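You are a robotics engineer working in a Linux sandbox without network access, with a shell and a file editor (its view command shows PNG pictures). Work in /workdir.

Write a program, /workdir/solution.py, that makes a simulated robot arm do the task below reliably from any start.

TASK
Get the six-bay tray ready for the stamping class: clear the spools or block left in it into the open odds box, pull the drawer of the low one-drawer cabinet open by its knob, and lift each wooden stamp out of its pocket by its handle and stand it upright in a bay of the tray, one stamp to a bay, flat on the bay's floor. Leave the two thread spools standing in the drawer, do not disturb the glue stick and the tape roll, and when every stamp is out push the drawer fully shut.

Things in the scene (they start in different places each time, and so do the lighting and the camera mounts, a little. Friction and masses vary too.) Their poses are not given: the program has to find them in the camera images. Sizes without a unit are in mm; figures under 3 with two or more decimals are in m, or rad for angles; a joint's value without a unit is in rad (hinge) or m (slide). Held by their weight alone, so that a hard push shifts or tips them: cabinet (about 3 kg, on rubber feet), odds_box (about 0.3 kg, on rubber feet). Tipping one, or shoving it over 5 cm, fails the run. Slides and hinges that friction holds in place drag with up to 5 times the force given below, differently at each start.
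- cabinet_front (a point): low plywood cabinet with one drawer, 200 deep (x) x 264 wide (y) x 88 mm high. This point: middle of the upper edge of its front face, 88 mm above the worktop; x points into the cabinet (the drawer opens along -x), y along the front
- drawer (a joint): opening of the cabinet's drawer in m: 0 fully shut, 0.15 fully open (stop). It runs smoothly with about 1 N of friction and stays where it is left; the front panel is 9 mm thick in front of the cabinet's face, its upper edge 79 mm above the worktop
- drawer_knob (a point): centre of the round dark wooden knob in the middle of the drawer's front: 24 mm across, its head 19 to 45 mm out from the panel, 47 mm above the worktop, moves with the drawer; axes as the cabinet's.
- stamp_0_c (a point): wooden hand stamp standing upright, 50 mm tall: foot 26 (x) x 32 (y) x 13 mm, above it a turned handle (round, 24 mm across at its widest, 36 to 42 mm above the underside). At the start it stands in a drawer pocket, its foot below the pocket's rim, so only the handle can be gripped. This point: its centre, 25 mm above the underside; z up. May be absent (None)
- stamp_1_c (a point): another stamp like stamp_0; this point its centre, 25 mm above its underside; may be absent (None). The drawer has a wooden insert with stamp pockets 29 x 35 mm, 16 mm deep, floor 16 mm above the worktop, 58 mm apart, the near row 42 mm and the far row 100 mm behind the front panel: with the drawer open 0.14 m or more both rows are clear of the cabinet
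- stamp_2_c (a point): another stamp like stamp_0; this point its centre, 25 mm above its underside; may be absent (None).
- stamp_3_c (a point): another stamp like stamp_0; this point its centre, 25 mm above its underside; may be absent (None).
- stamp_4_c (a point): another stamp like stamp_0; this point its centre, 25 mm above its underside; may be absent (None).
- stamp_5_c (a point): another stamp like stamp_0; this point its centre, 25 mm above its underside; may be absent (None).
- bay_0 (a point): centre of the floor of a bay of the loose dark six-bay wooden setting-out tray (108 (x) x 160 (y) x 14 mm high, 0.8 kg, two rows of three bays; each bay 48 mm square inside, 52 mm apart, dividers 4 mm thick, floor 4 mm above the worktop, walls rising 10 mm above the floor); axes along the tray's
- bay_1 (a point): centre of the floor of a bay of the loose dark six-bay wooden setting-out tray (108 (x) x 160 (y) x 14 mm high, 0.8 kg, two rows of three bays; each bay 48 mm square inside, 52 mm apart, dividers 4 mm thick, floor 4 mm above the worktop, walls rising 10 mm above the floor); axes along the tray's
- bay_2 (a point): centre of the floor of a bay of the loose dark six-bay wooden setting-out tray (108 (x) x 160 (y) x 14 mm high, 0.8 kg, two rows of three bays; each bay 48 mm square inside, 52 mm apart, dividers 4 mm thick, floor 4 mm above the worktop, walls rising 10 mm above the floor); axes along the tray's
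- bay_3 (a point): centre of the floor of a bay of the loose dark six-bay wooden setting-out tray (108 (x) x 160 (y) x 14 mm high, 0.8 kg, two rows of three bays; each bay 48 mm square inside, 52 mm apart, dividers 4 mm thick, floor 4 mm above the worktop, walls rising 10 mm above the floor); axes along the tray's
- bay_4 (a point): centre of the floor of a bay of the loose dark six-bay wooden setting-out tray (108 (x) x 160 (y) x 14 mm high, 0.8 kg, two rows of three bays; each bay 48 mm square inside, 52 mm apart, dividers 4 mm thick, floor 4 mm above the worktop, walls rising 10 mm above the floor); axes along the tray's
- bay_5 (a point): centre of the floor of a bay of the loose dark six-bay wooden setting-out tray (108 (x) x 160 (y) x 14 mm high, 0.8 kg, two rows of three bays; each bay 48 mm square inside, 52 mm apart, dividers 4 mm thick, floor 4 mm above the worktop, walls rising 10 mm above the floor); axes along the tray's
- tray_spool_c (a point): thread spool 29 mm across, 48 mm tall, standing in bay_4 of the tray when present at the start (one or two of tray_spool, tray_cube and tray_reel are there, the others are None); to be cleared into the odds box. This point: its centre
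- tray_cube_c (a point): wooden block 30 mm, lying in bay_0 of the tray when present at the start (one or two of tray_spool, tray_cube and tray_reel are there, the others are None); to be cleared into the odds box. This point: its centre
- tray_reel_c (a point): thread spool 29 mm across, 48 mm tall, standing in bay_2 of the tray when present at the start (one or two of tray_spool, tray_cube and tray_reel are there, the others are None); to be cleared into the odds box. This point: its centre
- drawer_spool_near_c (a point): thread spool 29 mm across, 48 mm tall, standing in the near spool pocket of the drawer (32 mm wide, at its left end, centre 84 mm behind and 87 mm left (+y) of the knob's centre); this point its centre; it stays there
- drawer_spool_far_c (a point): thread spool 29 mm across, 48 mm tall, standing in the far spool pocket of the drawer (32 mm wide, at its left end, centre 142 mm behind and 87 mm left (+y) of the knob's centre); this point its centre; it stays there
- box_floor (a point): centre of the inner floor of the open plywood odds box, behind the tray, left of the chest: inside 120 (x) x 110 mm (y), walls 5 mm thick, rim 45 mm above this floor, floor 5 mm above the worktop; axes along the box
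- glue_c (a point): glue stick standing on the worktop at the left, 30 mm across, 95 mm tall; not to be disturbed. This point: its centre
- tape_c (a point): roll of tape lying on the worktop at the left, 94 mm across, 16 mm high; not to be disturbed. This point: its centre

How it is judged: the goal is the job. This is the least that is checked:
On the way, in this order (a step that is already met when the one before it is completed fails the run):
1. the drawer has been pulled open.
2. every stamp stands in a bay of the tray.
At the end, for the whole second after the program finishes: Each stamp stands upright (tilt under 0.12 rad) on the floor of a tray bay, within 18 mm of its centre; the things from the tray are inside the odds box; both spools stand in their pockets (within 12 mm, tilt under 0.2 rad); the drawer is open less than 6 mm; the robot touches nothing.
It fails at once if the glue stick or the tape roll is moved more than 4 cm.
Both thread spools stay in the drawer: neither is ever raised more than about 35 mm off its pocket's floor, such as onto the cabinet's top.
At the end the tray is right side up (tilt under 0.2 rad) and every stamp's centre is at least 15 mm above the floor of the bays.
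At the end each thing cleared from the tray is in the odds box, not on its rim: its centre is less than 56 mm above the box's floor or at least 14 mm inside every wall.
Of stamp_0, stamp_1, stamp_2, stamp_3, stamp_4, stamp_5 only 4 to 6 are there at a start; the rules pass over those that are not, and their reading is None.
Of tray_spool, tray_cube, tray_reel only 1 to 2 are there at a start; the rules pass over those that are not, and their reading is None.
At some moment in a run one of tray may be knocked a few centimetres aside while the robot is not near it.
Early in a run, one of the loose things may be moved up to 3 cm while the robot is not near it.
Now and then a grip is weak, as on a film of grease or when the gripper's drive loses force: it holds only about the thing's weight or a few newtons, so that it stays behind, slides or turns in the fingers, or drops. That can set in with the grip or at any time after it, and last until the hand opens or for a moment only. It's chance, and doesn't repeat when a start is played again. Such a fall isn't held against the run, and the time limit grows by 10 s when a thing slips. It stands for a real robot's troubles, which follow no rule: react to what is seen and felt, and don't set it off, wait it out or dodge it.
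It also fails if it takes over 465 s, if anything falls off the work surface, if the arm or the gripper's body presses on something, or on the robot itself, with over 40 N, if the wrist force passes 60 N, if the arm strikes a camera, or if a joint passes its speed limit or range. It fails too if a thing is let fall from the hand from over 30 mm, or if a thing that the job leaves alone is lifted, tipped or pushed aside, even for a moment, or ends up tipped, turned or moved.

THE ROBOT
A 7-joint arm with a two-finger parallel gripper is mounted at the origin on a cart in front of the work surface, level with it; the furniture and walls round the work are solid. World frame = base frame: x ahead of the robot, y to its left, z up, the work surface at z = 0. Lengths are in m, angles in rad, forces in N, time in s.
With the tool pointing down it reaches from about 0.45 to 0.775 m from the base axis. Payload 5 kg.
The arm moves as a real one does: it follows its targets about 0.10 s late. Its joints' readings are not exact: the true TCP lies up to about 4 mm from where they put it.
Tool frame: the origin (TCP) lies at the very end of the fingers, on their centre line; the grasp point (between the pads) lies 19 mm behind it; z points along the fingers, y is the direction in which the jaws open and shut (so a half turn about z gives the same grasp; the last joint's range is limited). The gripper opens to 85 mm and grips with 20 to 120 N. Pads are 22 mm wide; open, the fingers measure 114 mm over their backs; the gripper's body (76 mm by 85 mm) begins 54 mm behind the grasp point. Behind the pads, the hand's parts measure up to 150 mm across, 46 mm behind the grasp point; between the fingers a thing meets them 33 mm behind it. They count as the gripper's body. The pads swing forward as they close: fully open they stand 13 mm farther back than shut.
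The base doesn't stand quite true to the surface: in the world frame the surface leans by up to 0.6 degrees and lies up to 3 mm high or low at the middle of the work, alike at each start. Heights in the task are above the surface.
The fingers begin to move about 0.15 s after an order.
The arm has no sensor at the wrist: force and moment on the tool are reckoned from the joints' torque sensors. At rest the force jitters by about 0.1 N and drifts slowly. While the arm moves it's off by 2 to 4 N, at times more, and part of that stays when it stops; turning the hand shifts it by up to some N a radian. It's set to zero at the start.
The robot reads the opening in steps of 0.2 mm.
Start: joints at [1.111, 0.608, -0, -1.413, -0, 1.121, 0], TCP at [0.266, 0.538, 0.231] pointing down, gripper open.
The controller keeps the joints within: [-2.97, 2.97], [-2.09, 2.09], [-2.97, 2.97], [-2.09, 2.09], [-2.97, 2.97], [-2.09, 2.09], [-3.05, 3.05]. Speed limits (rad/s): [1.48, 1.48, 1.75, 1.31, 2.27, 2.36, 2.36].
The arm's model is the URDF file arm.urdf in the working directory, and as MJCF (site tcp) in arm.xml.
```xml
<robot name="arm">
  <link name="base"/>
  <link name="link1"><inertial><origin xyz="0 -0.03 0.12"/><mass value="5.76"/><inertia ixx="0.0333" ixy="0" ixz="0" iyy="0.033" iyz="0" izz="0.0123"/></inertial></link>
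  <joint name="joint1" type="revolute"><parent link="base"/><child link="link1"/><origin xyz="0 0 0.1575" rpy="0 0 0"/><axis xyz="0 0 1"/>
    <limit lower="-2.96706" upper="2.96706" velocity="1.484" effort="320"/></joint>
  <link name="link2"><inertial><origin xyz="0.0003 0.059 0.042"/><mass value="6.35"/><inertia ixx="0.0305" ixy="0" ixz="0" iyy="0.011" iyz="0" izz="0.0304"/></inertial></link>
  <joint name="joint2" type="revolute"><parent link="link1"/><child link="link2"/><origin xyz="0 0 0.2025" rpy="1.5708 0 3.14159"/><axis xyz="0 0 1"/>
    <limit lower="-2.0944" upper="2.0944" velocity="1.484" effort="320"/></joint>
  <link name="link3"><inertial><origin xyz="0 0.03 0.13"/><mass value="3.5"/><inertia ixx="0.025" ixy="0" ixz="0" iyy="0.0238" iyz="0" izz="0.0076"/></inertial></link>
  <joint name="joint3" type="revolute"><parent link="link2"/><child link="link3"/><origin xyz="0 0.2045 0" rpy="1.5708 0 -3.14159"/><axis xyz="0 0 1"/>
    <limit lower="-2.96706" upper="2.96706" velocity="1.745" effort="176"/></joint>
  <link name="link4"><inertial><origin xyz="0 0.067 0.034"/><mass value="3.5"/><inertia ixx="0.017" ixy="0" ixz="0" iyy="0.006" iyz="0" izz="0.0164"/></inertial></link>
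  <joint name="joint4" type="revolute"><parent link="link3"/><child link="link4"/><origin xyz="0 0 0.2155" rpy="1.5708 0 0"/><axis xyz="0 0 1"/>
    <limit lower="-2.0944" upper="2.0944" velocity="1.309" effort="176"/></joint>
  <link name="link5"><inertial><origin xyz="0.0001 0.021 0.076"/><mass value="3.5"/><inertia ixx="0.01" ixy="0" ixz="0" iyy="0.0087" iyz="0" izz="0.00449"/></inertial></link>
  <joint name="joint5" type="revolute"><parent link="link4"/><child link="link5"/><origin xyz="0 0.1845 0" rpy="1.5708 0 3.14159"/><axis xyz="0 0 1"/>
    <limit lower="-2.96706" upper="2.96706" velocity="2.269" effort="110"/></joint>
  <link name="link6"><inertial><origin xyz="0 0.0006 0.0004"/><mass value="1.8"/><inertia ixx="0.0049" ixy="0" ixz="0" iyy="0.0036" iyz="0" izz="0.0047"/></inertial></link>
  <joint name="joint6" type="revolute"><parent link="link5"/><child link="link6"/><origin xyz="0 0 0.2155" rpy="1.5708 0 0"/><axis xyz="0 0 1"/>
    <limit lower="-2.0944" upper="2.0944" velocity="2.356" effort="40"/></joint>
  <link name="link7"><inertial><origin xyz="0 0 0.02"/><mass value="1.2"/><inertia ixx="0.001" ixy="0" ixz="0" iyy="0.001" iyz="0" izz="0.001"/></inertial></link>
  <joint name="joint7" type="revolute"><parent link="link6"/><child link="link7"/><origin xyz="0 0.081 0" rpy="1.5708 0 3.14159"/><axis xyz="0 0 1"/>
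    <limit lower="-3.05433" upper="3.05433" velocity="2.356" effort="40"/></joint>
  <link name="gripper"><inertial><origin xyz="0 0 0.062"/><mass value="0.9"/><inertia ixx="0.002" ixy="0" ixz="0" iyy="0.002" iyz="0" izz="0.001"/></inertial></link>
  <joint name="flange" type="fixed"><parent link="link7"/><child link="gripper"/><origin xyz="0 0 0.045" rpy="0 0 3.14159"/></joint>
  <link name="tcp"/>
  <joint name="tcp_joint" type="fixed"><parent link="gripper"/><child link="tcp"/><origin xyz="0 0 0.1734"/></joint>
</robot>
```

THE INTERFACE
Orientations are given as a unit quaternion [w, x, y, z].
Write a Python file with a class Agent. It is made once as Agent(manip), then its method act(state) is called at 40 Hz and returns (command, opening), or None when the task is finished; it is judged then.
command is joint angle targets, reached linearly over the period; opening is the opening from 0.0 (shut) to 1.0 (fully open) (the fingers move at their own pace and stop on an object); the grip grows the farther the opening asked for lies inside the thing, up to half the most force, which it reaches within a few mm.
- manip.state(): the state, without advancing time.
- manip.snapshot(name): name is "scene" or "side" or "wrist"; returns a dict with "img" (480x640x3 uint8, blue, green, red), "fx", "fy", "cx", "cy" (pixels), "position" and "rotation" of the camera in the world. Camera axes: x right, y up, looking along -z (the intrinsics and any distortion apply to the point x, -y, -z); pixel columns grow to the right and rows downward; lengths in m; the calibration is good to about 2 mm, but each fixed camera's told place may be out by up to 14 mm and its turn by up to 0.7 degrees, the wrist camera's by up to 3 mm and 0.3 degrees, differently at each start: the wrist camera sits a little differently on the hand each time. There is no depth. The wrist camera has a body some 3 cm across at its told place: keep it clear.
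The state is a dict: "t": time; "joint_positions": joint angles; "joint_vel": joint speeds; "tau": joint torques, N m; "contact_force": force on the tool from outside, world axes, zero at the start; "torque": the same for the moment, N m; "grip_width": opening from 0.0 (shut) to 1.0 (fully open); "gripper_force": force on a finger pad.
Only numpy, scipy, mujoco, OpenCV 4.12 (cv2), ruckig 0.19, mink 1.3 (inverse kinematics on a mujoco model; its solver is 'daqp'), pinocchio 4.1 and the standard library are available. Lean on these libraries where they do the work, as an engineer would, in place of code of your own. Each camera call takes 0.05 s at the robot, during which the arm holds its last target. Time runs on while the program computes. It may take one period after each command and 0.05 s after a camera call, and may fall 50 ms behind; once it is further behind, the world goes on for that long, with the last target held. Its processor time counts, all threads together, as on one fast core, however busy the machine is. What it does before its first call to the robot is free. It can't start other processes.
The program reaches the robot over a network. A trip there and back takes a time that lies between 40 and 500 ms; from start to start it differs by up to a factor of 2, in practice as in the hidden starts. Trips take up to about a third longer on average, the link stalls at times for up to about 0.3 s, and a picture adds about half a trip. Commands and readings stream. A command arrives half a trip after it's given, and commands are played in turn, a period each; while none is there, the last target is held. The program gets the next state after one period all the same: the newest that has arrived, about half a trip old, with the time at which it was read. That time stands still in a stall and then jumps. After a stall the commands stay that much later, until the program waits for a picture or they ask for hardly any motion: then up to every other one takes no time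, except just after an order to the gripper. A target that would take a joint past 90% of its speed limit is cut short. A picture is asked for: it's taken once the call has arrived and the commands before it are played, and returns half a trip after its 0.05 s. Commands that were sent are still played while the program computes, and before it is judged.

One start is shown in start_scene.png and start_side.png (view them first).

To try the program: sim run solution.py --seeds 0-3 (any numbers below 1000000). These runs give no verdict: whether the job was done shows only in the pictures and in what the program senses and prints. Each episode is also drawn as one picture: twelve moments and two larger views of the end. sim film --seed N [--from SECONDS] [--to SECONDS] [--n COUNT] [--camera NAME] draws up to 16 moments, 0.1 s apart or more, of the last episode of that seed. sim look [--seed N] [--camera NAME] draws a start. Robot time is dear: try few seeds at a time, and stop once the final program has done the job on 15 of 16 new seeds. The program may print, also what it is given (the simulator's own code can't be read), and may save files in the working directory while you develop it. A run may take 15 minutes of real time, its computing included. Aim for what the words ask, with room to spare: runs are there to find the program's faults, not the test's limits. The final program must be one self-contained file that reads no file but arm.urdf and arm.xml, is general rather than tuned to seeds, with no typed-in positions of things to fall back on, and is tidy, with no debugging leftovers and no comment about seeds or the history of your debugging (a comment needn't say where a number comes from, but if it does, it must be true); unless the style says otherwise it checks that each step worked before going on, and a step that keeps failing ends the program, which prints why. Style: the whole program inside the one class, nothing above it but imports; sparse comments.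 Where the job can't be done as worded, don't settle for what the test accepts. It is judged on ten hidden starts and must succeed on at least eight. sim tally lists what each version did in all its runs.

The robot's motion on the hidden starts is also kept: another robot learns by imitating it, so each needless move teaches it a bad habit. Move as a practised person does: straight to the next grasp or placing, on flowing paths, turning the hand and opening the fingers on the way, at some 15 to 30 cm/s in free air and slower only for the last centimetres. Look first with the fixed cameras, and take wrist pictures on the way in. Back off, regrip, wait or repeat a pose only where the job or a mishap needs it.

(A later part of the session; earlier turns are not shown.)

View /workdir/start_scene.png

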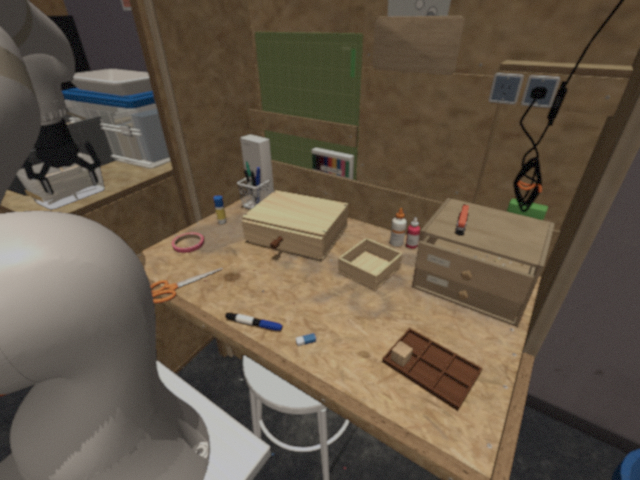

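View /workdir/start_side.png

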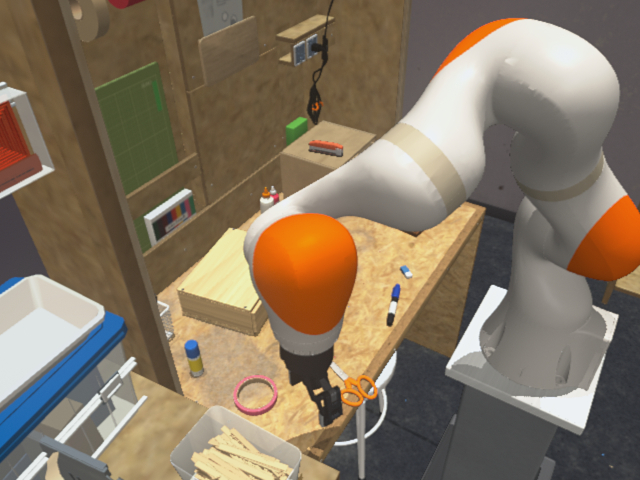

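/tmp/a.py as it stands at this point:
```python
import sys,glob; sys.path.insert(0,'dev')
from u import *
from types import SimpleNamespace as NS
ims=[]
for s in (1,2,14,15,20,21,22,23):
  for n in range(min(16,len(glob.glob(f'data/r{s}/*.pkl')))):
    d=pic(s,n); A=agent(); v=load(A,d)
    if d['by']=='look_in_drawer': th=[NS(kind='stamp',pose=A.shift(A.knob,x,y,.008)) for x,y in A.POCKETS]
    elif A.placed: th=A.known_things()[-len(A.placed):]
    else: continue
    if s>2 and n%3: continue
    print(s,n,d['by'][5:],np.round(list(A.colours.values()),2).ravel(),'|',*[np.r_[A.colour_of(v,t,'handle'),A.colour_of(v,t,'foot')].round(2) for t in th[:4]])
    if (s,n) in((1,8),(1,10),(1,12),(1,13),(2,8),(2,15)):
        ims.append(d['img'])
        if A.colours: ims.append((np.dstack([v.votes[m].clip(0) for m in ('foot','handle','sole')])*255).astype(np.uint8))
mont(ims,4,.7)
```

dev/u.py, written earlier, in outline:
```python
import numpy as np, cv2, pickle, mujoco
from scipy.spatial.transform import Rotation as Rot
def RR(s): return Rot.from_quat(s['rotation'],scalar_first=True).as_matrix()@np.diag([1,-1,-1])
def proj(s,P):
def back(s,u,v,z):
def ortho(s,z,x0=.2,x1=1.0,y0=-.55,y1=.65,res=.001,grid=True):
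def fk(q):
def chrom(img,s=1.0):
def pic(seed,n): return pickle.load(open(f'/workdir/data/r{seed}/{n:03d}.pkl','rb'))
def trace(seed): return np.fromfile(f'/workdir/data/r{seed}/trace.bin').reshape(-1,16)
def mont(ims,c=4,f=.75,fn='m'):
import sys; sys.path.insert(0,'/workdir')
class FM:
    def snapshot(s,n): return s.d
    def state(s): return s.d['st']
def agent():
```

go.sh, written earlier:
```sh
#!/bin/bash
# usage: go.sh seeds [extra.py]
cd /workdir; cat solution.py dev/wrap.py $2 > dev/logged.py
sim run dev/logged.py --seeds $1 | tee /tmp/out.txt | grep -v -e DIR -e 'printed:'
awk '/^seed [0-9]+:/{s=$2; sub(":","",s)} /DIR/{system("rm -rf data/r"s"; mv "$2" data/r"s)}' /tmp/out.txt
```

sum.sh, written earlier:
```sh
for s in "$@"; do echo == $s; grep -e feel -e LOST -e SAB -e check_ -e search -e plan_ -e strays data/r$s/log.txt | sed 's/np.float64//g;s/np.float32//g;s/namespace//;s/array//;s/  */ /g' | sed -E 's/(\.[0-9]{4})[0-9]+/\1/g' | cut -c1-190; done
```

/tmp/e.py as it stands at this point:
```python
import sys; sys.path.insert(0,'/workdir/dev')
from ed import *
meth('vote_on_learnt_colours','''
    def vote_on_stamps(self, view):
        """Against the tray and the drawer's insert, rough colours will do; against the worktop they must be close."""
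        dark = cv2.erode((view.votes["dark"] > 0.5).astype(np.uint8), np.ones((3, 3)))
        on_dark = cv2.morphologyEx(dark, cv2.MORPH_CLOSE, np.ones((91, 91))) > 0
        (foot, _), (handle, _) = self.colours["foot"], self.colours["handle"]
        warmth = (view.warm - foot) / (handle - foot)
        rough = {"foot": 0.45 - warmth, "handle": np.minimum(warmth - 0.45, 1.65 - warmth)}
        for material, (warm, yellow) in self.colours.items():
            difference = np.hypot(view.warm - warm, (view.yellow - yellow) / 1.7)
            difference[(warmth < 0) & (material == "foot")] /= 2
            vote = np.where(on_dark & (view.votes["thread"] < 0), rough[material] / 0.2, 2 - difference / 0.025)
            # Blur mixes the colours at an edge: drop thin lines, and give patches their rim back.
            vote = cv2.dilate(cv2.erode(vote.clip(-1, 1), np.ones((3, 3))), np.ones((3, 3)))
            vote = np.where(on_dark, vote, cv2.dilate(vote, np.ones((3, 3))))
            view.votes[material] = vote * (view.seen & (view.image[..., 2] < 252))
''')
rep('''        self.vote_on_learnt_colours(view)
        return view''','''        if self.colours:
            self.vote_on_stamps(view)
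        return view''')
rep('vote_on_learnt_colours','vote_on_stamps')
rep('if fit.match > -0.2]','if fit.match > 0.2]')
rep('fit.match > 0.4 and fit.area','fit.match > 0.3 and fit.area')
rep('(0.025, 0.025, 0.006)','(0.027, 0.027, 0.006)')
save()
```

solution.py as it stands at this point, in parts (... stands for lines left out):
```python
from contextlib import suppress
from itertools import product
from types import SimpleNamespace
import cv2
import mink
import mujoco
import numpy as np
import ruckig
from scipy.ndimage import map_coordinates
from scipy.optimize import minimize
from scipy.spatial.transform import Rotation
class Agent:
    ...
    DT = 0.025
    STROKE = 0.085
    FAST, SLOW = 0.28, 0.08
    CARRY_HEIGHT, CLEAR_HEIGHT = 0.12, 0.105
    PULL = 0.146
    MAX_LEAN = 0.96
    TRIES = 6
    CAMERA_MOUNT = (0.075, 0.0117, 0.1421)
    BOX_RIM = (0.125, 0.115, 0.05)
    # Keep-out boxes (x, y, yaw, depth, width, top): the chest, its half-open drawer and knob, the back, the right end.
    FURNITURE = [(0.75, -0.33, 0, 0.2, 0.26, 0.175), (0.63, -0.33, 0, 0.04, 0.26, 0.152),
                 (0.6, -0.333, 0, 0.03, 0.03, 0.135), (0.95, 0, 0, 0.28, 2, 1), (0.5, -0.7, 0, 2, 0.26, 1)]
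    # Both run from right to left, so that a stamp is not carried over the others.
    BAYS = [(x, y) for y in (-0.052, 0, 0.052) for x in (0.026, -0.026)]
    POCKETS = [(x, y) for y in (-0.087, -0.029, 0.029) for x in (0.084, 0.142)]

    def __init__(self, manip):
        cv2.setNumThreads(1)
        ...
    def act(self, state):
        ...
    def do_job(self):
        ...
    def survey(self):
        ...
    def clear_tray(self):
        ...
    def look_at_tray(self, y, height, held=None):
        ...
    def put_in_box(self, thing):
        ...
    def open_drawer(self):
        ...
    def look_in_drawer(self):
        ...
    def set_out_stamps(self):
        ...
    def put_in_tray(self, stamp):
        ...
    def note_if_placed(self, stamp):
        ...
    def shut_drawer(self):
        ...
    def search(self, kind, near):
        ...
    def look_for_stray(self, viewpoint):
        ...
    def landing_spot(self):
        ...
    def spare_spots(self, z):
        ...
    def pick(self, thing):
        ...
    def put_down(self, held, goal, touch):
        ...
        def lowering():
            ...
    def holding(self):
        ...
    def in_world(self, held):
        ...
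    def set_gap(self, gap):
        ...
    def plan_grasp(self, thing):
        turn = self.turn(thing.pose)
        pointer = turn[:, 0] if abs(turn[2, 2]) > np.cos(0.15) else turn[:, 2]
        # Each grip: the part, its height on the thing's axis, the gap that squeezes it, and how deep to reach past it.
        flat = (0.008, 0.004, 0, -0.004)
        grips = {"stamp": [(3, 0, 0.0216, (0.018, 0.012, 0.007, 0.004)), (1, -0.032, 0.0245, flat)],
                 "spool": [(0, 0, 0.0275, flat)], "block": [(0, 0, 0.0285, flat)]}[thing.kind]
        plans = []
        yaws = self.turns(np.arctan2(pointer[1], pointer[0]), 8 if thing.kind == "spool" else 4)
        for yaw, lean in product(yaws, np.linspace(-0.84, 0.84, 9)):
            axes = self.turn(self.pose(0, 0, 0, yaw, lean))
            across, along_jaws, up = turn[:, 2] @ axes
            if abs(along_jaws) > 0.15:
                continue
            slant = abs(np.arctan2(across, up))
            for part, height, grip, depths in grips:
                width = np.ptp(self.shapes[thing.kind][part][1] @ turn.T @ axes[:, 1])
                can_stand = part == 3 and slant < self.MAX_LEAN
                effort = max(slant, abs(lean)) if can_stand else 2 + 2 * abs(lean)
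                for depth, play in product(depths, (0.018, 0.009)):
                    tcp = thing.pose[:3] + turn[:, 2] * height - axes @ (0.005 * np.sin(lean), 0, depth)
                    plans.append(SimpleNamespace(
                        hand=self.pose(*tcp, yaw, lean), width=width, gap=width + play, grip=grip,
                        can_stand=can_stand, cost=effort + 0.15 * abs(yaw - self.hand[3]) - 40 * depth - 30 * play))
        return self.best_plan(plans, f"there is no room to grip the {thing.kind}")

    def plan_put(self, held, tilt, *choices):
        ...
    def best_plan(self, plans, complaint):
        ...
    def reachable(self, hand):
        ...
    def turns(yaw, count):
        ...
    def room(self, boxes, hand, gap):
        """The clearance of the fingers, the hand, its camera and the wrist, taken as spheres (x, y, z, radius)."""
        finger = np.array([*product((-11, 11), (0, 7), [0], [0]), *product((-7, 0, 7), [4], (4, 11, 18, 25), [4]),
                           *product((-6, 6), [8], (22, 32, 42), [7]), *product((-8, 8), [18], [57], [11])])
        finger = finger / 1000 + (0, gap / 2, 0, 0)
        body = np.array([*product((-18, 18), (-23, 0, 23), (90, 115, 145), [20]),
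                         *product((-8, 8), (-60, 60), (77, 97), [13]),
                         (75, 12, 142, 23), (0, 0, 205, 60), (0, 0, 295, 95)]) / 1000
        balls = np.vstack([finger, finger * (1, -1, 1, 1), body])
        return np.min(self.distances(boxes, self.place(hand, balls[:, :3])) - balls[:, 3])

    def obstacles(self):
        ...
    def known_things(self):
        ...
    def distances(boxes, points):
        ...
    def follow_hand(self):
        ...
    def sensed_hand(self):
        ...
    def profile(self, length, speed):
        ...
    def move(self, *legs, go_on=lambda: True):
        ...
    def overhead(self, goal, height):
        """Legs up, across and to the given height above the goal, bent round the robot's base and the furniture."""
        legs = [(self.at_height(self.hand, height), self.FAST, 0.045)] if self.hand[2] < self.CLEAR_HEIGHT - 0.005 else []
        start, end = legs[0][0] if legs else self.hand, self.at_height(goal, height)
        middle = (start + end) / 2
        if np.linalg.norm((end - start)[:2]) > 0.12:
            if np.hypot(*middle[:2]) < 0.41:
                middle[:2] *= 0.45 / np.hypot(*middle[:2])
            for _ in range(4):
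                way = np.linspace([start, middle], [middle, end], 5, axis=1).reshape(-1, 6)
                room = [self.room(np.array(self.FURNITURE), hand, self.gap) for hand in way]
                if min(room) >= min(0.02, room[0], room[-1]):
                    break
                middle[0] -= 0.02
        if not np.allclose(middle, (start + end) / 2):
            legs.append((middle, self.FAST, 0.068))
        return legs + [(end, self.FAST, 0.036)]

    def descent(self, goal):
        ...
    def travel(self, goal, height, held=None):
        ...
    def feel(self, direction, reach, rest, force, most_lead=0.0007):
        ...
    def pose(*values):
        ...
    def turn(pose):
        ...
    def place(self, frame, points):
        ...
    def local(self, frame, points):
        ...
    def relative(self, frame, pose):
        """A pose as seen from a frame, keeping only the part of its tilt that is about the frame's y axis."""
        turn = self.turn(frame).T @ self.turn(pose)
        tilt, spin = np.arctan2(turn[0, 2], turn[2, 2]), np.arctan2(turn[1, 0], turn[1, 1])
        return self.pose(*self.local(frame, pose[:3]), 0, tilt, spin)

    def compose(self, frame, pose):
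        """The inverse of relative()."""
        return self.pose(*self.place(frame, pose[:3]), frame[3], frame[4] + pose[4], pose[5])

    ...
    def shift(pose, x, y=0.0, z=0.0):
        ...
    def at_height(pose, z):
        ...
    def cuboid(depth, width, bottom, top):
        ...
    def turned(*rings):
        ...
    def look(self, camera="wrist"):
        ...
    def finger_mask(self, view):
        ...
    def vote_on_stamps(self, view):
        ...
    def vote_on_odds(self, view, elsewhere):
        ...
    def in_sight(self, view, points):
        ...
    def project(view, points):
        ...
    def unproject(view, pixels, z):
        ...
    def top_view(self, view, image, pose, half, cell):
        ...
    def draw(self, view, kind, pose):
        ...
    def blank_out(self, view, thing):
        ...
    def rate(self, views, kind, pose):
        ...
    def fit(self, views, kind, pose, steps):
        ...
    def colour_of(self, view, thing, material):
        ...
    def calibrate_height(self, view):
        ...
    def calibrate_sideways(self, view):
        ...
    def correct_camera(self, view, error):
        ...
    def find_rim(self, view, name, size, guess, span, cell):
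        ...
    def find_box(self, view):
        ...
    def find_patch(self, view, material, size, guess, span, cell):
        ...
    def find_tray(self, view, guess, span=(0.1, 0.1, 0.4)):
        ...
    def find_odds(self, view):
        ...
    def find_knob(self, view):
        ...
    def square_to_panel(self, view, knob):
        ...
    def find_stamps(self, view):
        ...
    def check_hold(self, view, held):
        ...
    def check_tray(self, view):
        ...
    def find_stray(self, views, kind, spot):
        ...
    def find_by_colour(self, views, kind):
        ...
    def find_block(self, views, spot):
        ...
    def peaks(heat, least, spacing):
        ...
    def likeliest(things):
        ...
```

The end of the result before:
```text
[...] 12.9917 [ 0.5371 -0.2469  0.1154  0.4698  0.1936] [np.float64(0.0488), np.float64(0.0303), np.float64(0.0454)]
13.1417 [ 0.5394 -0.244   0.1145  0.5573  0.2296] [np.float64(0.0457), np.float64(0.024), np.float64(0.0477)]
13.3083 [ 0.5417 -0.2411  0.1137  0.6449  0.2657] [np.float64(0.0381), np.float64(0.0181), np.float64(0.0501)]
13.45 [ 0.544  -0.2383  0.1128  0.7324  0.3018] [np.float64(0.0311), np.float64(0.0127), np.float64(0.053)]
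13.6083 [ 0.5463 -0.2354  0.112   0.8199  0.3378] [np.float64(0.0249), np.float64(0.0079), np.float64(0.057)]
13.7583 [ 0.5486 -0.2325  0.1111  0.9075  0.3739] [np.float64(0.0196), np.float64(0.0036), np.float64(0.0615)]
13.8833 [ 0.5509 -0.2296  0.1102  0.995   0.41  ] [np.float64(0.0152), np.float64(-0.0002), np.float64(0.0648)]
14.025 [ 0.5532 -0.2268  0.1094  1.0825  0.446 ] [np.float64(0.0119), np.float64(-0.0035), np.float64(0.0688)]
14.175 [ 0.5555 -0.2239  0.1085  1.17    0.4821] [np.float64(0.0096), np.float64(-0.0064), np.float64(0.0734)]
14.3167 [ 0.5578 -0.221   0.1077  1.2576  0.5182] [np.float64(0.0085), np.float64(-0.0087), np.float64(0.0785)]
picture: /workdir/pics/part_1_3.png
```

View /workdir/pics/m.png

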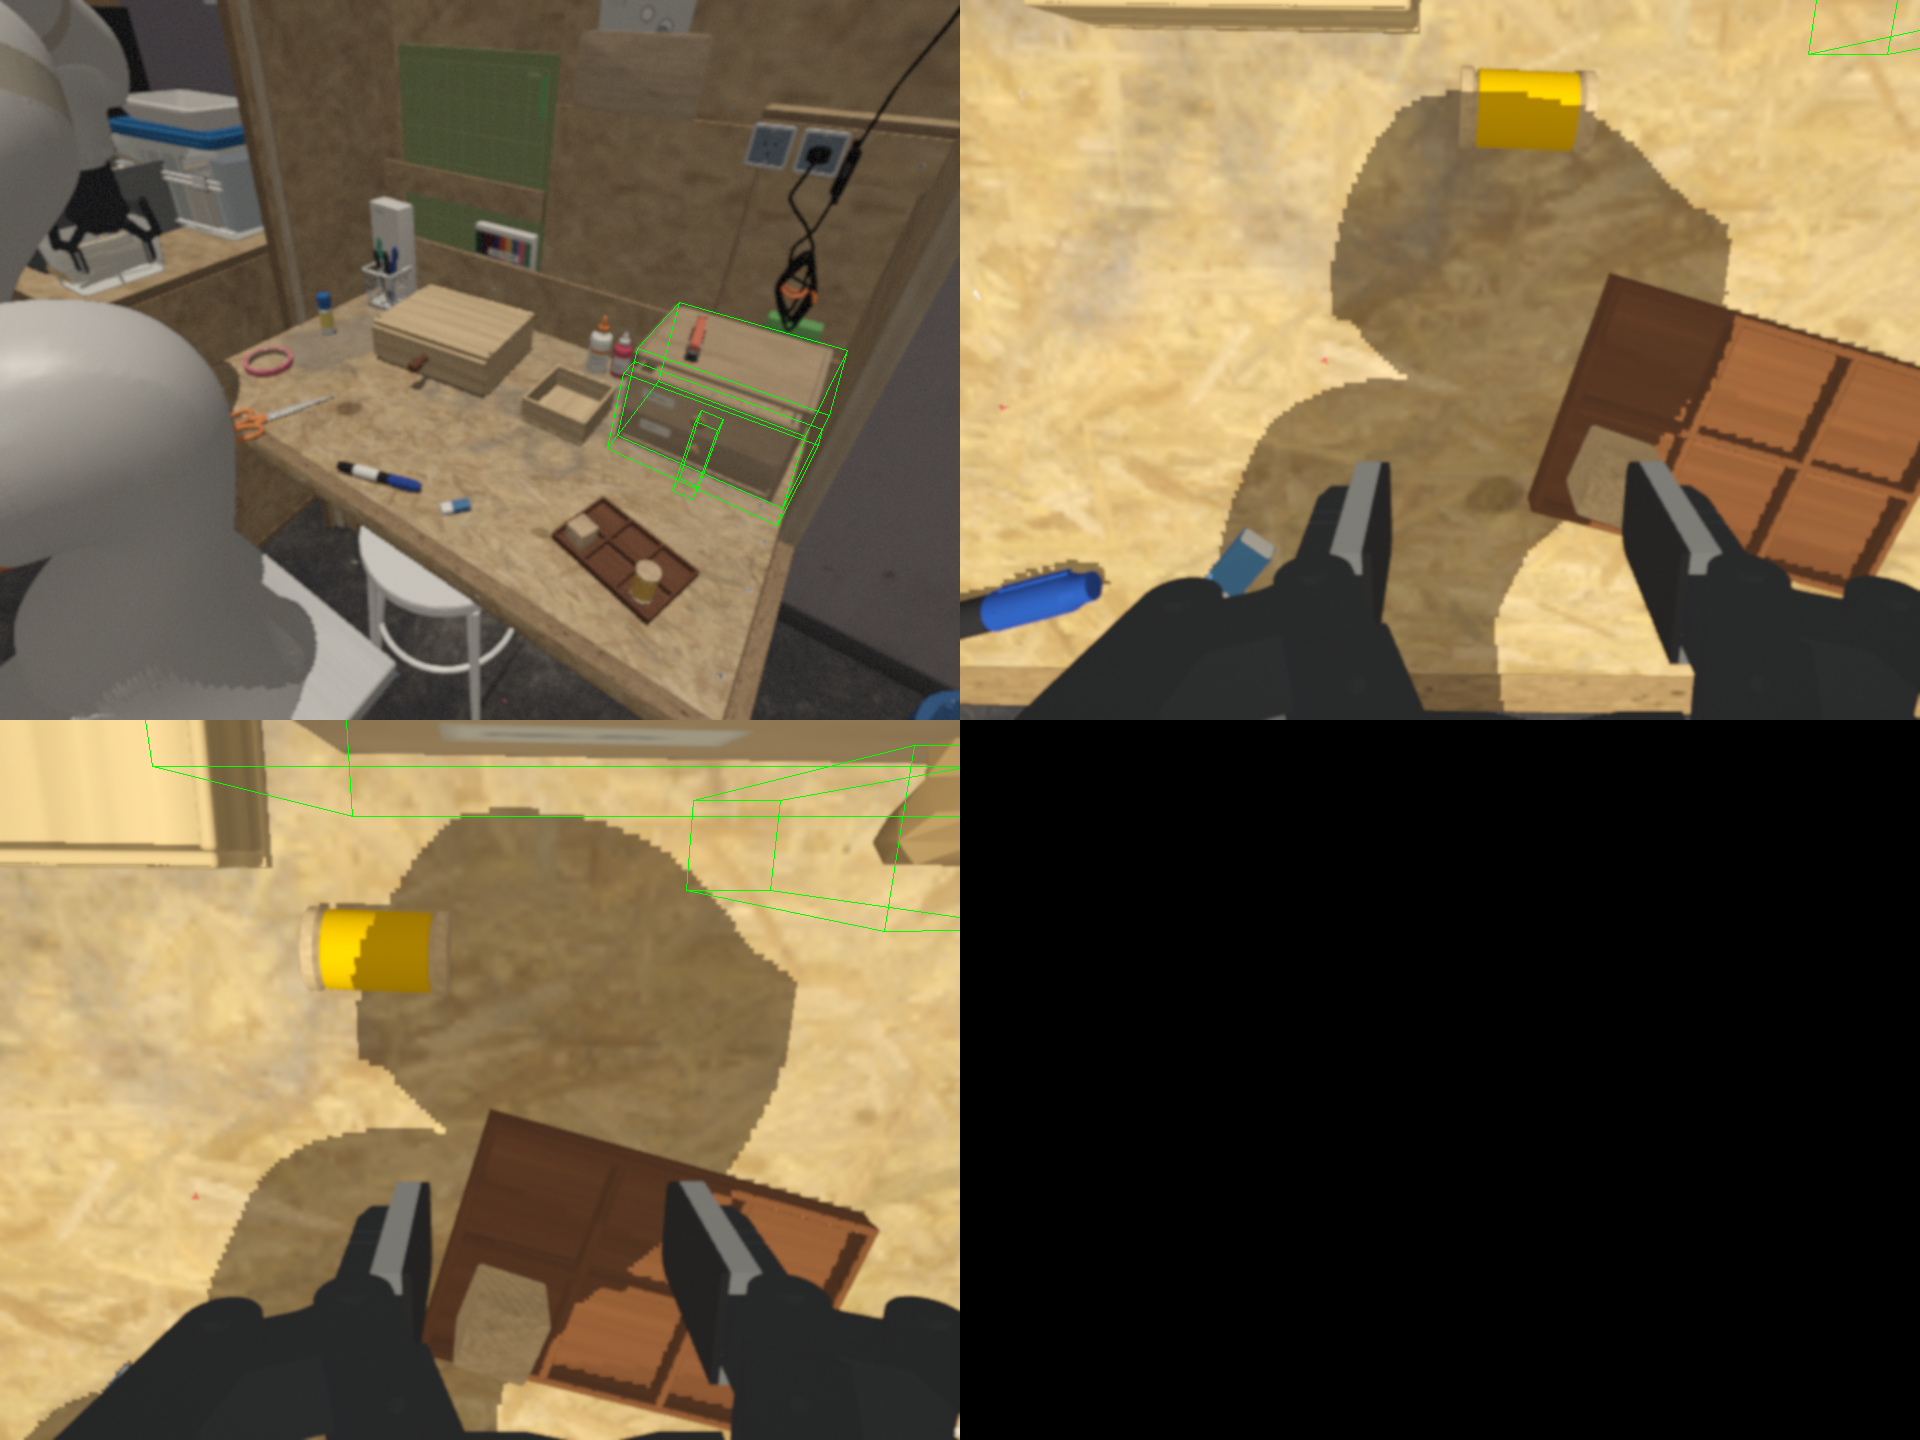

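```bash
cd /workdir && cp solution.py dev/before_endwise.py && python - <<'E'
s=open('solution.py').read()
def rep(a,b):
    global s
    assert s.count(a)==1,a
    s=s.replace(a,b)
rep("""        if np.linalg.norm((end - start)[:2]) > 0.12:
            if np.hypot(*middle[:2]) < 0.41:
                middle[:2] *= 0.45 / np.hypot(*middle[:2])
            for _ in range(4):
                way = np.linspace([start, middle], [middle, end], 5, axis=1).reshape(-1, 6)
                room = [self.room(np.array(self.FURNITURE), hand, self.gap) for hand in way]
                if min(room) >= min(0.02, room[0], room[-1]):
                    break
                middle[0] -= 0.02
""","""        far = np.linalg.norm((end - start)[:2]) > 0.12
        if far and np.hypot(*middle[:2]) < 0.41:
            middle[:2] *= 0.45 / np.hypot(*middle[:2])
        for _ in range(4):
            way = np.linspace([start, middle], [middle, end], 5, axis=1).reshape(-1, 6)
            room = [self.room(np.array(self.FURNITURE), hand, self.gap) for hand in way]
            if min(room) >= min(0.016 if far else 0.008, room[0], room[-1]):
                break
            middle[0] -= 0.02
""")
rep("""[(0.75, -0.33, 0, 0.2, 0.26, 0.175), (0.63, -0.33, 0, 0.04, 0.26, 0.152),
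                 (0.6, -0.333, 0, 0.03, 0.03, 0.135),""","""[(0.75, -0.33, 0, 0.208, 0.268, 0.177), (0.63, -0.33, 0, 0.048, 0.268, 0.153),
                 (0.6, -0.333, 0, 0.036, 0.036, 0.136),""")
rep("(75, 12, 142, 23)","(75, 12, 142, 21)")
rep("""            if abs(along_jaws) > 0.15:
                continue
""","""            endwise = thing.kind == "spool" and abs(along_jaws) > 0.98
            if abs(along_jaws) > 0.15 and not endwise:
                continue
""")
rep("""                can_stand = part == 3 and""","""                if endwise:
                    width, grip = 0.048, 0.0465
                can_stand = part == 3 and""")
rep('''        """A pose as seen from a frame, keeping only the part of its tilt that is about the frame's y axis."""
        turn = self.turn(frame).T @ self.turn(pose)
''','''        """A pose as seen from a frame, with its z axis taken to lie either along or square to the frame's y axis."""
        turn = self.turn(frame).T @ self.turn(pose)
        if abs(turn[1, 2]) > 0.9:
            return self.pose(*self.local(frame, pose[:3]), np.pi / 2, np.pi / 2)
''')
rep('''        """The inverse of relative()."""
        return self.pose(*self.place(frame, pose[:3]), frame[3], frame[4] + pose[4], pose[5])''',
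'''        """The inverse of relative(), provided that the frame is level or the pose has no yaw."""
        return self.pose(*self.place(frame, pose[:3]), *(frame + pose)[3:])''')
open('solution.py','w').write(s)
E
python - <<'E'
import sys,time; sys.path.insert(0,'/workdir/dev')
import os; os.chdir('/workdir')
from u import *
from types import SimpleNamespace as S
A=agent(); load(A,pic(3,3)); h0=A.hand.copy(); F=np.array(A.FURNITURE)
rng=np.random.default_rng(0)
for p in [(0.565,-0.2097,1.529)]+[(rng.uniform(.53,.61),rng.uniform(-.4,-.2),rng.uniform(0,3.14)) for _ in range(16)]:
    A.hand=A.pose(min(p[0]-.04,.54),p[1]-.04,.12)
    th=S(kind='spool',pose=A.pose(p[0],p[1],.0145,p[2],np.pi/2))
    t=time.process_time()
    try: pl=A.plan_grasp(th)
    except RuntimeError as e: print(np.round(p,3),e); continue
    t=time.process_time()-t
    A.gap=pl.gap; r=[]
    for _ in A.move(*A.overhead(pl.hand,.105),*A.descent(pl.hand)): r.append(A.room(F,A.hand,A.gap))
    held=S(kind='spool',pose=A.relative(A.hand,th.pose),gap=min(pl.gap,pl.width+.012),can_stand=False); A.gap=pl.grip; r2=[]
    for _ in A.travel(A.shift(A.box,-.026),.12): r2.append(A.room(F,A.hand,A.gap))
    g=A.plan_put(held,held.pose[4],[A.shift(A.box,.02,0,.007)])
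    print(np.round(p,3),pl.hand[2:5],round(pl.width,3),'room %.4f path %.4f back %.4f cpu %.2f'%(pl.room,min(r),min(r2),t),g[2:5])
E
```

```text
[ 0.565 -0.21   1.529] [ 0.008  -0.0418 -0.42  ] 0.048 room 0.0035 path 0.0081 back 0.0081 cpu 0.02 [0.0135 0.04   0.    ]
[ 0.581 -0.346  0.129] there is no room to grip the spool
[ 0.531 -0.237  2.866] [ 0.0069 -0.2755 -0.21  ] 0.029 room 0.0046 path 0.0070 back 0.0070 cpu 0.01 [0.0182 0.04   0.    ]
[ 0.579 -0.254  1.707] [ 0.013   0.1362 -0.63  ] 0.048 room 0.0065 path 0.0085 back 0.0099 cpu 0.03 [0.0175 0.04   0.    ]
[ 0.605 -0.237  0.009] there is no room to grip the spool
[ 0.599 -0.393  2.291] there is no room to grip the spool
[ 0.544 -0.227  1.7  ] [ 0.0147  0.1294 -0.21  ] 0.048 room 0.0041 path 0.0041 back 0.0041 cpu 0.01 [0.0215 0.04   0.    ]
[ 0.554 -0.315  0.089] [ 0.008   0.0889 -0.42  ] 0.029 room 0.0035 path 0.0102 back 0.0111 cpu 0.02 [0.022 0.04  0.   ]
[ 0.54  -0.266  2.032] [ 0.0069  0.4614 -0.21  ] 0.048 room 0.0046 path 0.0073 back 0.0073 cpu 0.01 [0.0135 0.04   0.    ]
[ 0.579 -0.323  3.131] there is no room to grip the spool
[ 0.608 -0.263  2.042] there is no room to grip the spool
[ 0.585 -0.322  0.424] there is no room to grip the spool
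[ 0.588 -0.295  0.974] there is no room to grip the spool
[ 0.569 -0.222  2.933] [ 0.008  -0.2087 -0.42  ] 0.029 room 0.0035 path 0.0036 back 0.0036 cpu 0.02 [0.022 0.04  0.   ]
[ 0.559 -0.286  1.011] [ 0.008  -0.5601 -0.42  ] 0.048 room 0.0035 path 0.0106 back 0.0106 cpu 0.02 [0.0135 0.04   0.    ]
[ 0.578 -0.332  1.23 ] [ 0.0162 -0.3411 -0.63  ] 0.048 room 0.0045 path 0.0031 back 0.0007 cpu 0.04 [0.0215 0.04   0.    ]
[ 0.601 -0.355  1.957] there is no room to grip the spool
```

```bash
cd /workdir && (cat dev/sab.py; echo "KINDS=('spool',); NMAX=1; WHEN=[(1.3,1.31),(1.3,2.2)]") > /tmp/sab3.py && dev/go.sh 3 /tmp/sab3.py; bash dev/sum.sh 3
```

```text
seed 3: ran (92.58 s, 2.04 s of it while the program computed)
  peaks (forces smoothed over 0.04 s; joint_speed as a share of its limit): {'wrist_N': 22.37, 'joint_speed': 0.65}
    Done: 2 in the odds box, 6 stamps in the tray, drawer shut.
seed 3 drawn, picture: /workdir/pics/film_54_3.png
1 run
== 3
4.69 plan_grasp (hand=([ 0.3863, -0.3517, 0.02 , -0.2886, 0. , 0. ]), width=(0.0289), gap=(0.047), grip=0.0275, can_stand=False, cost=(1.1424), room=(0.006))
6.39 SABOTAGE in 1.3
8.47 travel ('LOST', 0.0, 32.8)
9.49 pic 2 wrist look_for_stray
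11.13 pic 3 wrist look_for_stray
11.61 search (kind='spool', pose=([ 0.565 , -0.2092, 0.012 , 1.5441, 1.5708, 0. ]), votes=(7909.7568), area=np.int64(10023), match=(0.5))
11.61 plan_grasp (hand=([ 0.5685, -0.2093, 0.0092, -0.0267, -0.42 , 0. ]), width=0.048, gap=0.066, grip=0.0465, can_stand=False, cost=(2.1439), room=(0.0047))
16.97 plan_put [ 0.6807 -0.1088 0.0175 0. 0. 0. ]
21.25 plan_grasp (hand=([ 0.4177, -0.2526, 0.019 , -0.3443, 0. , 0. ]), width=(0.0299), gap=(0.0479), grip=0.0285, can_stand=False, cost=(1.4683), room=(0.0049))
25.21 plan_put [ 0.6327 -0.1088 0.022 0. 0. 0. ]
33.52 plan_grasp (hand=([0.5046, 0.0734, 0.037 , 0.08 , 0. , 0. ]), width=(0.024), gap=(0.0419), grip=0.0216, can_stand=np.True_, cost=(-1.2599), room=(0.0050))
38.07 check_hold [-0. -0. 0.018 0. 0. -0. ]
38.07 check_tray (6, 0, [])
38.07 plan_put [ 0.4411 -0.3677 0.025 -0.2923 0. 0. ]
39.80 feel (True, ([ 0.4411, -0.3677, 0.025 ]), array([ 0.0592, -1.7762, 4.5207]), 11.8)
40.03 plan_grasp (hand=([0.5633, 0.0775, 0.037 , 0.08 , 0. , 0. ]), width=(0.024), gap=(0.0419), grip=0.0216, can_stand=np.True_, cost=(-1.2041), room=(0.0050))
46.31 check_hold [ 0. 0. 0.018 0. 0. -0. ]
47.49 check_hold [ 0. 0. 0.018 0. 0. -0. ]
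47.49 check_tray (5, 0, [[9.7, 2.6]])
47.49 plan_put [ 0.3503 -0.3565 0.025 -0.2844 0. 0. ]
48.93 feel (True, ([ 0.3503, -0.3565, 0.025 ]), array([-0.6106, 3.417 , 9.8938]), 12.0)
49.12 plan_grasp (hand=([0.4997, 0.1319, 0.037 , 0.08 , 0. , 0. ]), width=(0.024), gap=(0.0419), grip=0.0216, can_stand=np.True_, cost=(-1.2053), room=(0.0050))
55.62 check_hold [ 0. -0. 0.018 0. 0. -0. ]
55.62 check_tray (4, 0, [[9.6, 1.9], [-0.4, -0.2]])
55.62 plan_put [ 0.4142 -0.3212 0.025 -0.2828 0. 0. ]
57.34 feel (True, ([ 0.4142, -0.3212, 0.025 ]), array([1.7726, 0.7008, 6.3619]), 11.8)
57.54 plan_grasp (hand=([0.5587, 0.1366, 0.037 , 0.08 , 0. , 0. ]), width=(0.024), gap=(0.0419), grip=0.0216, can_stand=np.True_, cost=(-1.2055), room=(0.0050))
64.14 check_hold [-0. -0. 0.018 0. 0. -0. ]
64.14 check_tray (3, 0, [[9.4, 2.0], [-0.7, -0.0], [0.7, -0.3]])
64.14 plan_put [ 0.3643 -0.3068 0.025 -0.282 0. 0. ]
65.63 feel (True, ([ 0.3643, -0.3068, 0.025 ]), array([ 0.4691, 1.6838, 13.3327]), 12.0)
65.84 plan_grasp (hand=([0.4957, 0.1907, 0.037 , 0.08 , 0. , 0. ]), width=(0.024), gap=(0.0419), grip=0.0216, can_stand=np.True_, cost=(-1.2057), room=(0.0050))
72.45 check_hold [ 0. -0. 0.018 0. 0. -0. ]
72.45 check_tray (2, 0, [[9.5, 1.5], [-0.5, -0.4], [0.6, -1.1], [-1.2, -0.1]])
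72.45 plan_put [ 0.4281 -0.2713 0.025 -0.281 0. 0. ]
74.27 feel (True, ([ 0.4281, -0.2713, 0.0249]), array([0.3603, 0.0642, 7.205 ]), 11.8)
74.42 plan_grasp (hand=([0.5543, 0.1954, 0.037 , 0.08 , 0. , 0. ]), width=(0.024), gap=(0.0419), grip=0.0216, can_stand=np.True_, cost=(-1.2058), room=(0.0050))
80.95 check_hold [-0. -0. 0.018 0. 0. -0. ]
80.95 check_tray (1, 0, [[9.8, 1.7], [-0.3, -0.3], [0.7, -0.9], [-1.1, -0.0], [-0.3, -0.4]])
80.95 plan_put [ 0.3781 -0.257 0.025 -0.2821 0. 0. ]
82.46 feel (True, ([ 0.3781, -0.257 , 0.025 ]), array([-0.6059, -0.1613, 3.7926]), 11.8)
83.89 check_tray (0, 0, [[9.8, 1.9], [-0.3, -0.4], [0.6, -0.8], [-1.1, -0.2], [-0.5, -0.3], [-2.3, 0.2]])
89.75 feel (True, ([0.5358, 0.1638, 0.032 ]), array([-10.8522, 5.8376, 1.7099]), 4.7)
```

```bash
cd /workdir && md5sum solution.py && sim run solution.py --seeds 100-103
```

```text
fbd4790ffc9e6d087d982a220f39c288  solution.py
seed 100: ran (152.48 s, 5.58 s of it while the program computed)
  peaks (forces smoothed over 0.04 s; joint_speed as a share of its limit): {'wrist_N': 25.72, 'joint_speed': 0.61}
  printed:
    Giving up: a stamp cannot be stood in the tray
seed 101: ran (66.41 s, 1.11 s of it while the program computed)
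  peaks (forces smoothed over 0.04 s; joint_speed as a share of its limit): {'wrist_N': 19.49, 'joint_speed': 0.55}
  printed:
    Done: 1 in the odds box, 5 stamps in the tray, drawer shut.
seed 102: ran (60.53 s, 0.88 s of it while the program computed)
  peaks (forces smoothed over 0.04 s; joint_speed as a share of its limit): {'wrist_N': 14.29, 'joint_speed': 0.46}
  printed:
    Done: 1 in the odds box, 4 stamps in the tray, drawer shut.
seed 103: ran (70.66 s, 1.07 s of it while the program computed)
  peaks (forces smoothed over 0.04 s; joint_speed as a share of its limit): {'wrist_N': 16.95, 'joint_speed': 0.58}
  printed:
    Done: 2 in the odds box, 4 stamps in the tray, drawer shut.
seed 100 drawn, picture: /workdir/pics/film_58_100.png
seed 101 drawn, picture: /workdir/pics/film_58_101.png
seed 102 drawn, picture: /workdir/pics/film_58_102.png
seed 103 drawn, picture: /workdir/pics/film_58_103.png
4 run
```

View /workdir/pics/film_58_100.png

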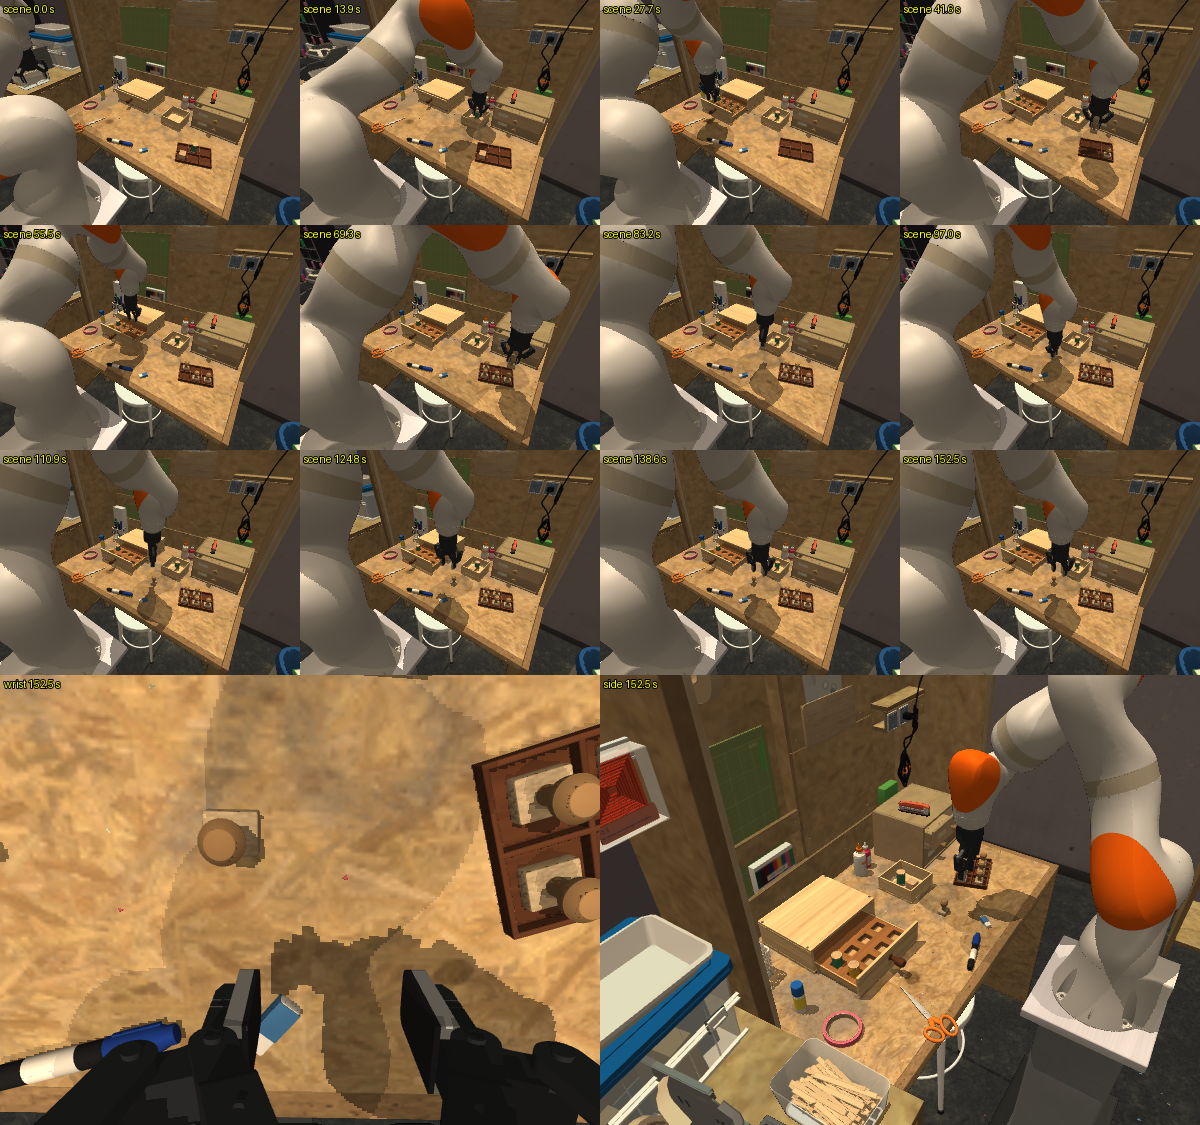

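```bash
cd /workdir && cat > /tmp/cut.py <<'E'
def SABOTAGE(s,r): return None if s.state['t']>100 else r
E
sim film --seed 100 --from 60 --to 110 --n 16 --camera wrist
```

```text
picture: /workdir/pics/part_2_100.png
```

View /workdir/pics/part_2_100.png

```bash
cd /workdir && dev/go.sh 100 /tmp/cut.py; bash dev/sum.sh 100
```

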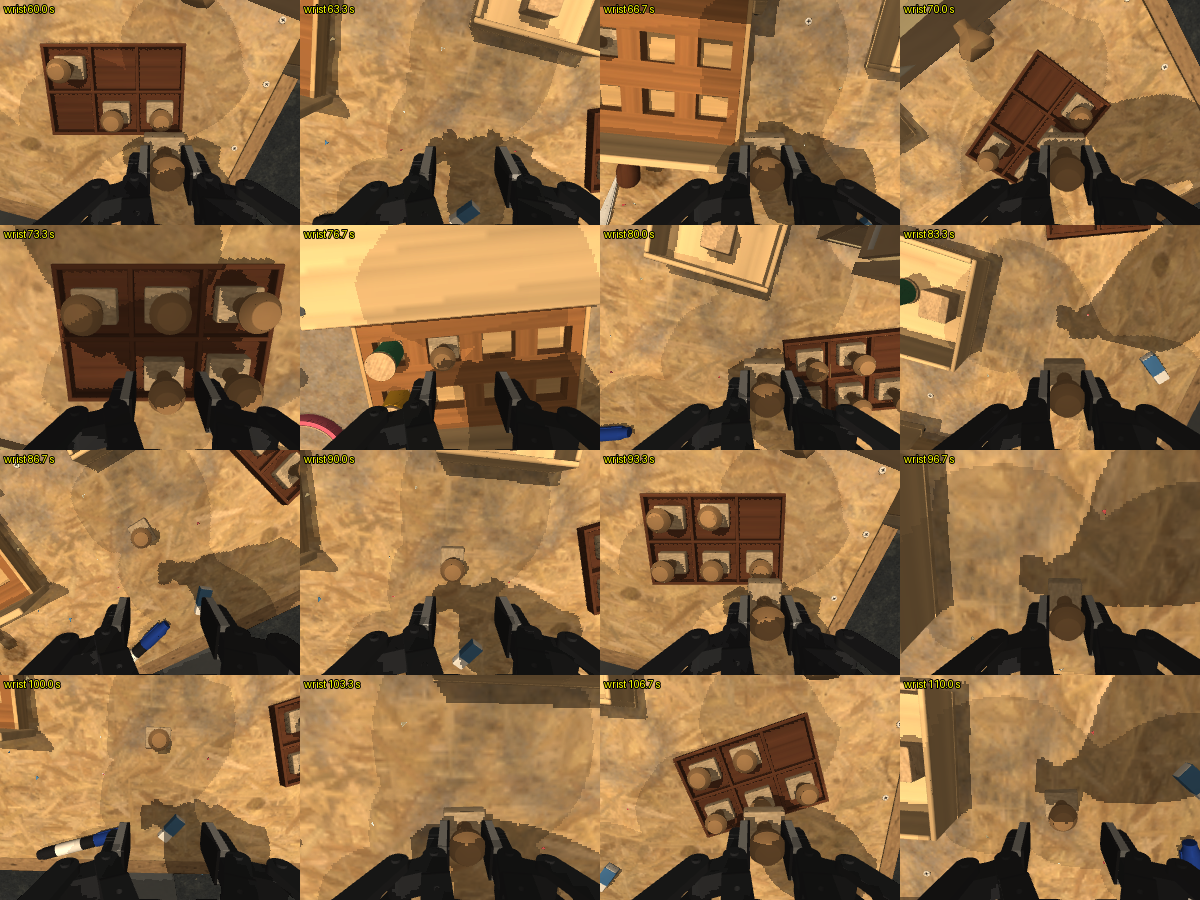

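```text
seed 100: ran (101.77 s, 2.63 s of it while the program computed)
  peaks (forces smoothed over 0.04 s; joint_speed as a share of its limit): {'wrist_N': 15.46, 'joint_speed': 0.61}
seed 100 drawn, picture: /workdir/pics/film_59_100.png
1 run
== 100
4.55 plan_grasp (hand=([ 0.4911, -0.2873, 0.02 , 0.3063, 0. , 0. ]), width=(0.0290), gap=(0.047), grip=0.0275, can_stand=False, cost=(1.1404), room=(0.006))
8.51 plan_put [ 0.6723 -0.1059 0.023 -0.08 0. 0. ]
12.35 plan_grasp (hand=([ 0.426 , -0.2554, 0.019 , 0.2415, 0. , 0. ]), width=(0.0300), gap=(0.048), grip=0.0285, can_stand=False, cost=(1.4697), room=(0.0049))
16.25 plan_put [ 0.6279 -0.1024 0.022 -0.08 0. 0. ]
24.38 plan_grasp (hand=([ 0.5446, 0.1334, 0.037 , -0.06 , 0. , 0. ]), width=(0.0240), gap=(0.042), grip=0.0216, can_stand=np.True_, cost=(-1.2599), room=(0.0050))
29.08 check_hold [ 0. 0. 0.018 0. 0. -0. ]
30.23 check_hold [ 0. 0. 0.018 0. 0. -0. ]
30.23 check_tray (6, 0, [])
30.23 plan_put [ 0.4994 -0.3483 0.025 0.3084 0. 0. ]
31.63 feel (True, ([ 0.4994, -0.3483, 0.025 ]), array([ 0.8406, -0.3427, 5.357 ]), 11.8)
31.82 plan_grasp (hand=([ 0.6032, 0.1292, 0.037 , -0.06 , 0. , 0. ]), width=(0.0240), gap=(0.042), grip=0.0216, can_stand=np.True_, cost=(-1.2047), room=(0.0050))
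38.42 check_hold [ 0. -0. 0.018 0. 0. -0. ]
38.42 check_tray (5, 0, [[-0.1, -0.6]])
38.42 plan_put [ 0.4832 -0.299 0.025 0.3083 0. 0. ]
40.27 feel (True, ([ 0.4832, -0.299 , 0.025 ]), array([0.6633, 0.0881, 7.597 ]), 11.9)
40.46 plan_grasp (hand=([ 0.5481, 0.192 , 0.037 , -0.06 , 0. , 0. ]), width=(0.0240), gap=(0.042), grip=0.0216, can_stand=np.True_, cost=(-1.2047), room=(0.0050))
47.22 check_hold [ 0. -0. 0.018 0. 0. -0. ]
47.22 check_tray (4, 0, [[-0.1, -0.8], [-0.4, 0.0]])
47.22 plan_put [ 0.5169 -0.2337 0.025 0.3083 0. 0. ]
49.23 feel (True, ([ 0.5169, -0.2337, 0.0248]), array([-0.3383, -0.572 , 5.3164]), 11.7)
49.39 plan_grasp (hand=([ 0.6071, 0.1884, 0.037 , -0.06 , 0. , 0. ]), width=(0.0240), gap=(0.042), grip=0.0216, can_stand=np.True_, cost=(-1.2047), room=(0.0050))
55.98 check_hold [-0. 0. 0.018 0. 0. -0. ]
55.98 check_tray (3, 0, [[0.1, -0.7], [-0.3, 0.0], [1.2, -0.2]])
55.98 plan_put [ 0.4673 -0.2495 0.025 0.3079 0. 0. ]
57.86 feel (True, ([ 0.4673, -0.2495, 0.0249]), array([-0.2337, 0.502 , 8.4562]), 11.9)
58.02 plan_grasp (hand=([ 0.5522, 0.2507, 0.037 , -0.06 , 0. , 0. ]), width=(0.0240), gap=(0.042), grip=0.0216, can_stand=np.True_, cost=(-1.2048), room=(0.0050))
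64.98 check_hold [-0. 0. 0.018 0. 0. -0. ]
64.98 check_tray (2, 0, [[-0.1, -0.6], [-0.3, 0.3], [1.3, 0.2], [-0.6, 1.0]])
64.98 plan_put [ 0.5327 -0.2836 0.025 -2.8338 0. 0. ]
69.08 feel (True, ([ 0.5327, -0.2836, 0.0247]), array([1.3824, 4.9215, 4.1708]), 11.7)
69.25 plan_grasp (hand=([ 0.6108, 0.2471, 0.037 , -0.06 , 0. , 0. ]), width=(0.0240), gap=(0.042), grip=0.0216, can_stand=np.True_, cost=(-0.8439), room=(0.0050))
77.40 check_hold [-0. 0. 0.018 0. 0. -0. ]
77.40 check_tray (1, 0, [[0.0, -0.6], [-0.5, 0.1], [1.0, 0.0], [-0.9, 0.8], [3.8, -0.9]])
77.40 plan_put [ 0.4918 -0.0612 0.021 -1.5708 0. 0. ]
80.82 feel (True, ([ 0.4918, -0.0612, 0.0206]), array([-0.016 , 3.9141, 4.4656]), 11.7)
83.30 pic 14 wrist look_for_stray
84.72 pic 15 wrist look_for_stray
85.11 search (kind='stamp', pose=([ 0.4936, -0.0582, 0.039 , 1.555 , 0. , 0. ]), votes=(4557.2187), area=np.int64(6349), match=(0.8151))
85.11 plan_grasp (hand=([ 0.4936, -0.0582, 0.021 , -0.0158, 0. , 0. ]), width=(0.0240), gap=(0.0420), grip=0.0216, can_stand=np.True_, cost=(-1.2576), room=(0.0210))
89.53 check_hold [ 0. -0. 0.018 0. 0. 1.5708]
89.53 check_tray (1, 0, [[0.0, -0.9], [-0.5, 0.0], [1.2, -0.1], [-0.7, 0.8], [4.0, -1.0]])
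89.53 plan_put [ 0.4918 -0.0614 0.021 -1.5708 0. 0. ]
93.00 feel (True, ([ 0.4918, -0.0614, 0.0208]), array([-0.7877, 2.1484, 4.636 ]), 11.5)
95.42 pic 17 wrist look_for_stray
96.76 pic 18 wrist look_for_stray
97.21 search (kind='stamp', pose=([ 0.4936, -0.0601, 0.039 , 0.0027, 0. , 0. ]), votes=(4576.3641), area=np.int64(6390), match=(0.8260))
97.21 plan_grasp (hand=([ 0.4936, -0.0601, 0.021 , 0.0027, 0. , 0. ]), width=(0.0239), gap=(0.0419), grip=0.0216, can_stand=np.True_, cost=(-1.2595), room=(0.0210))
```

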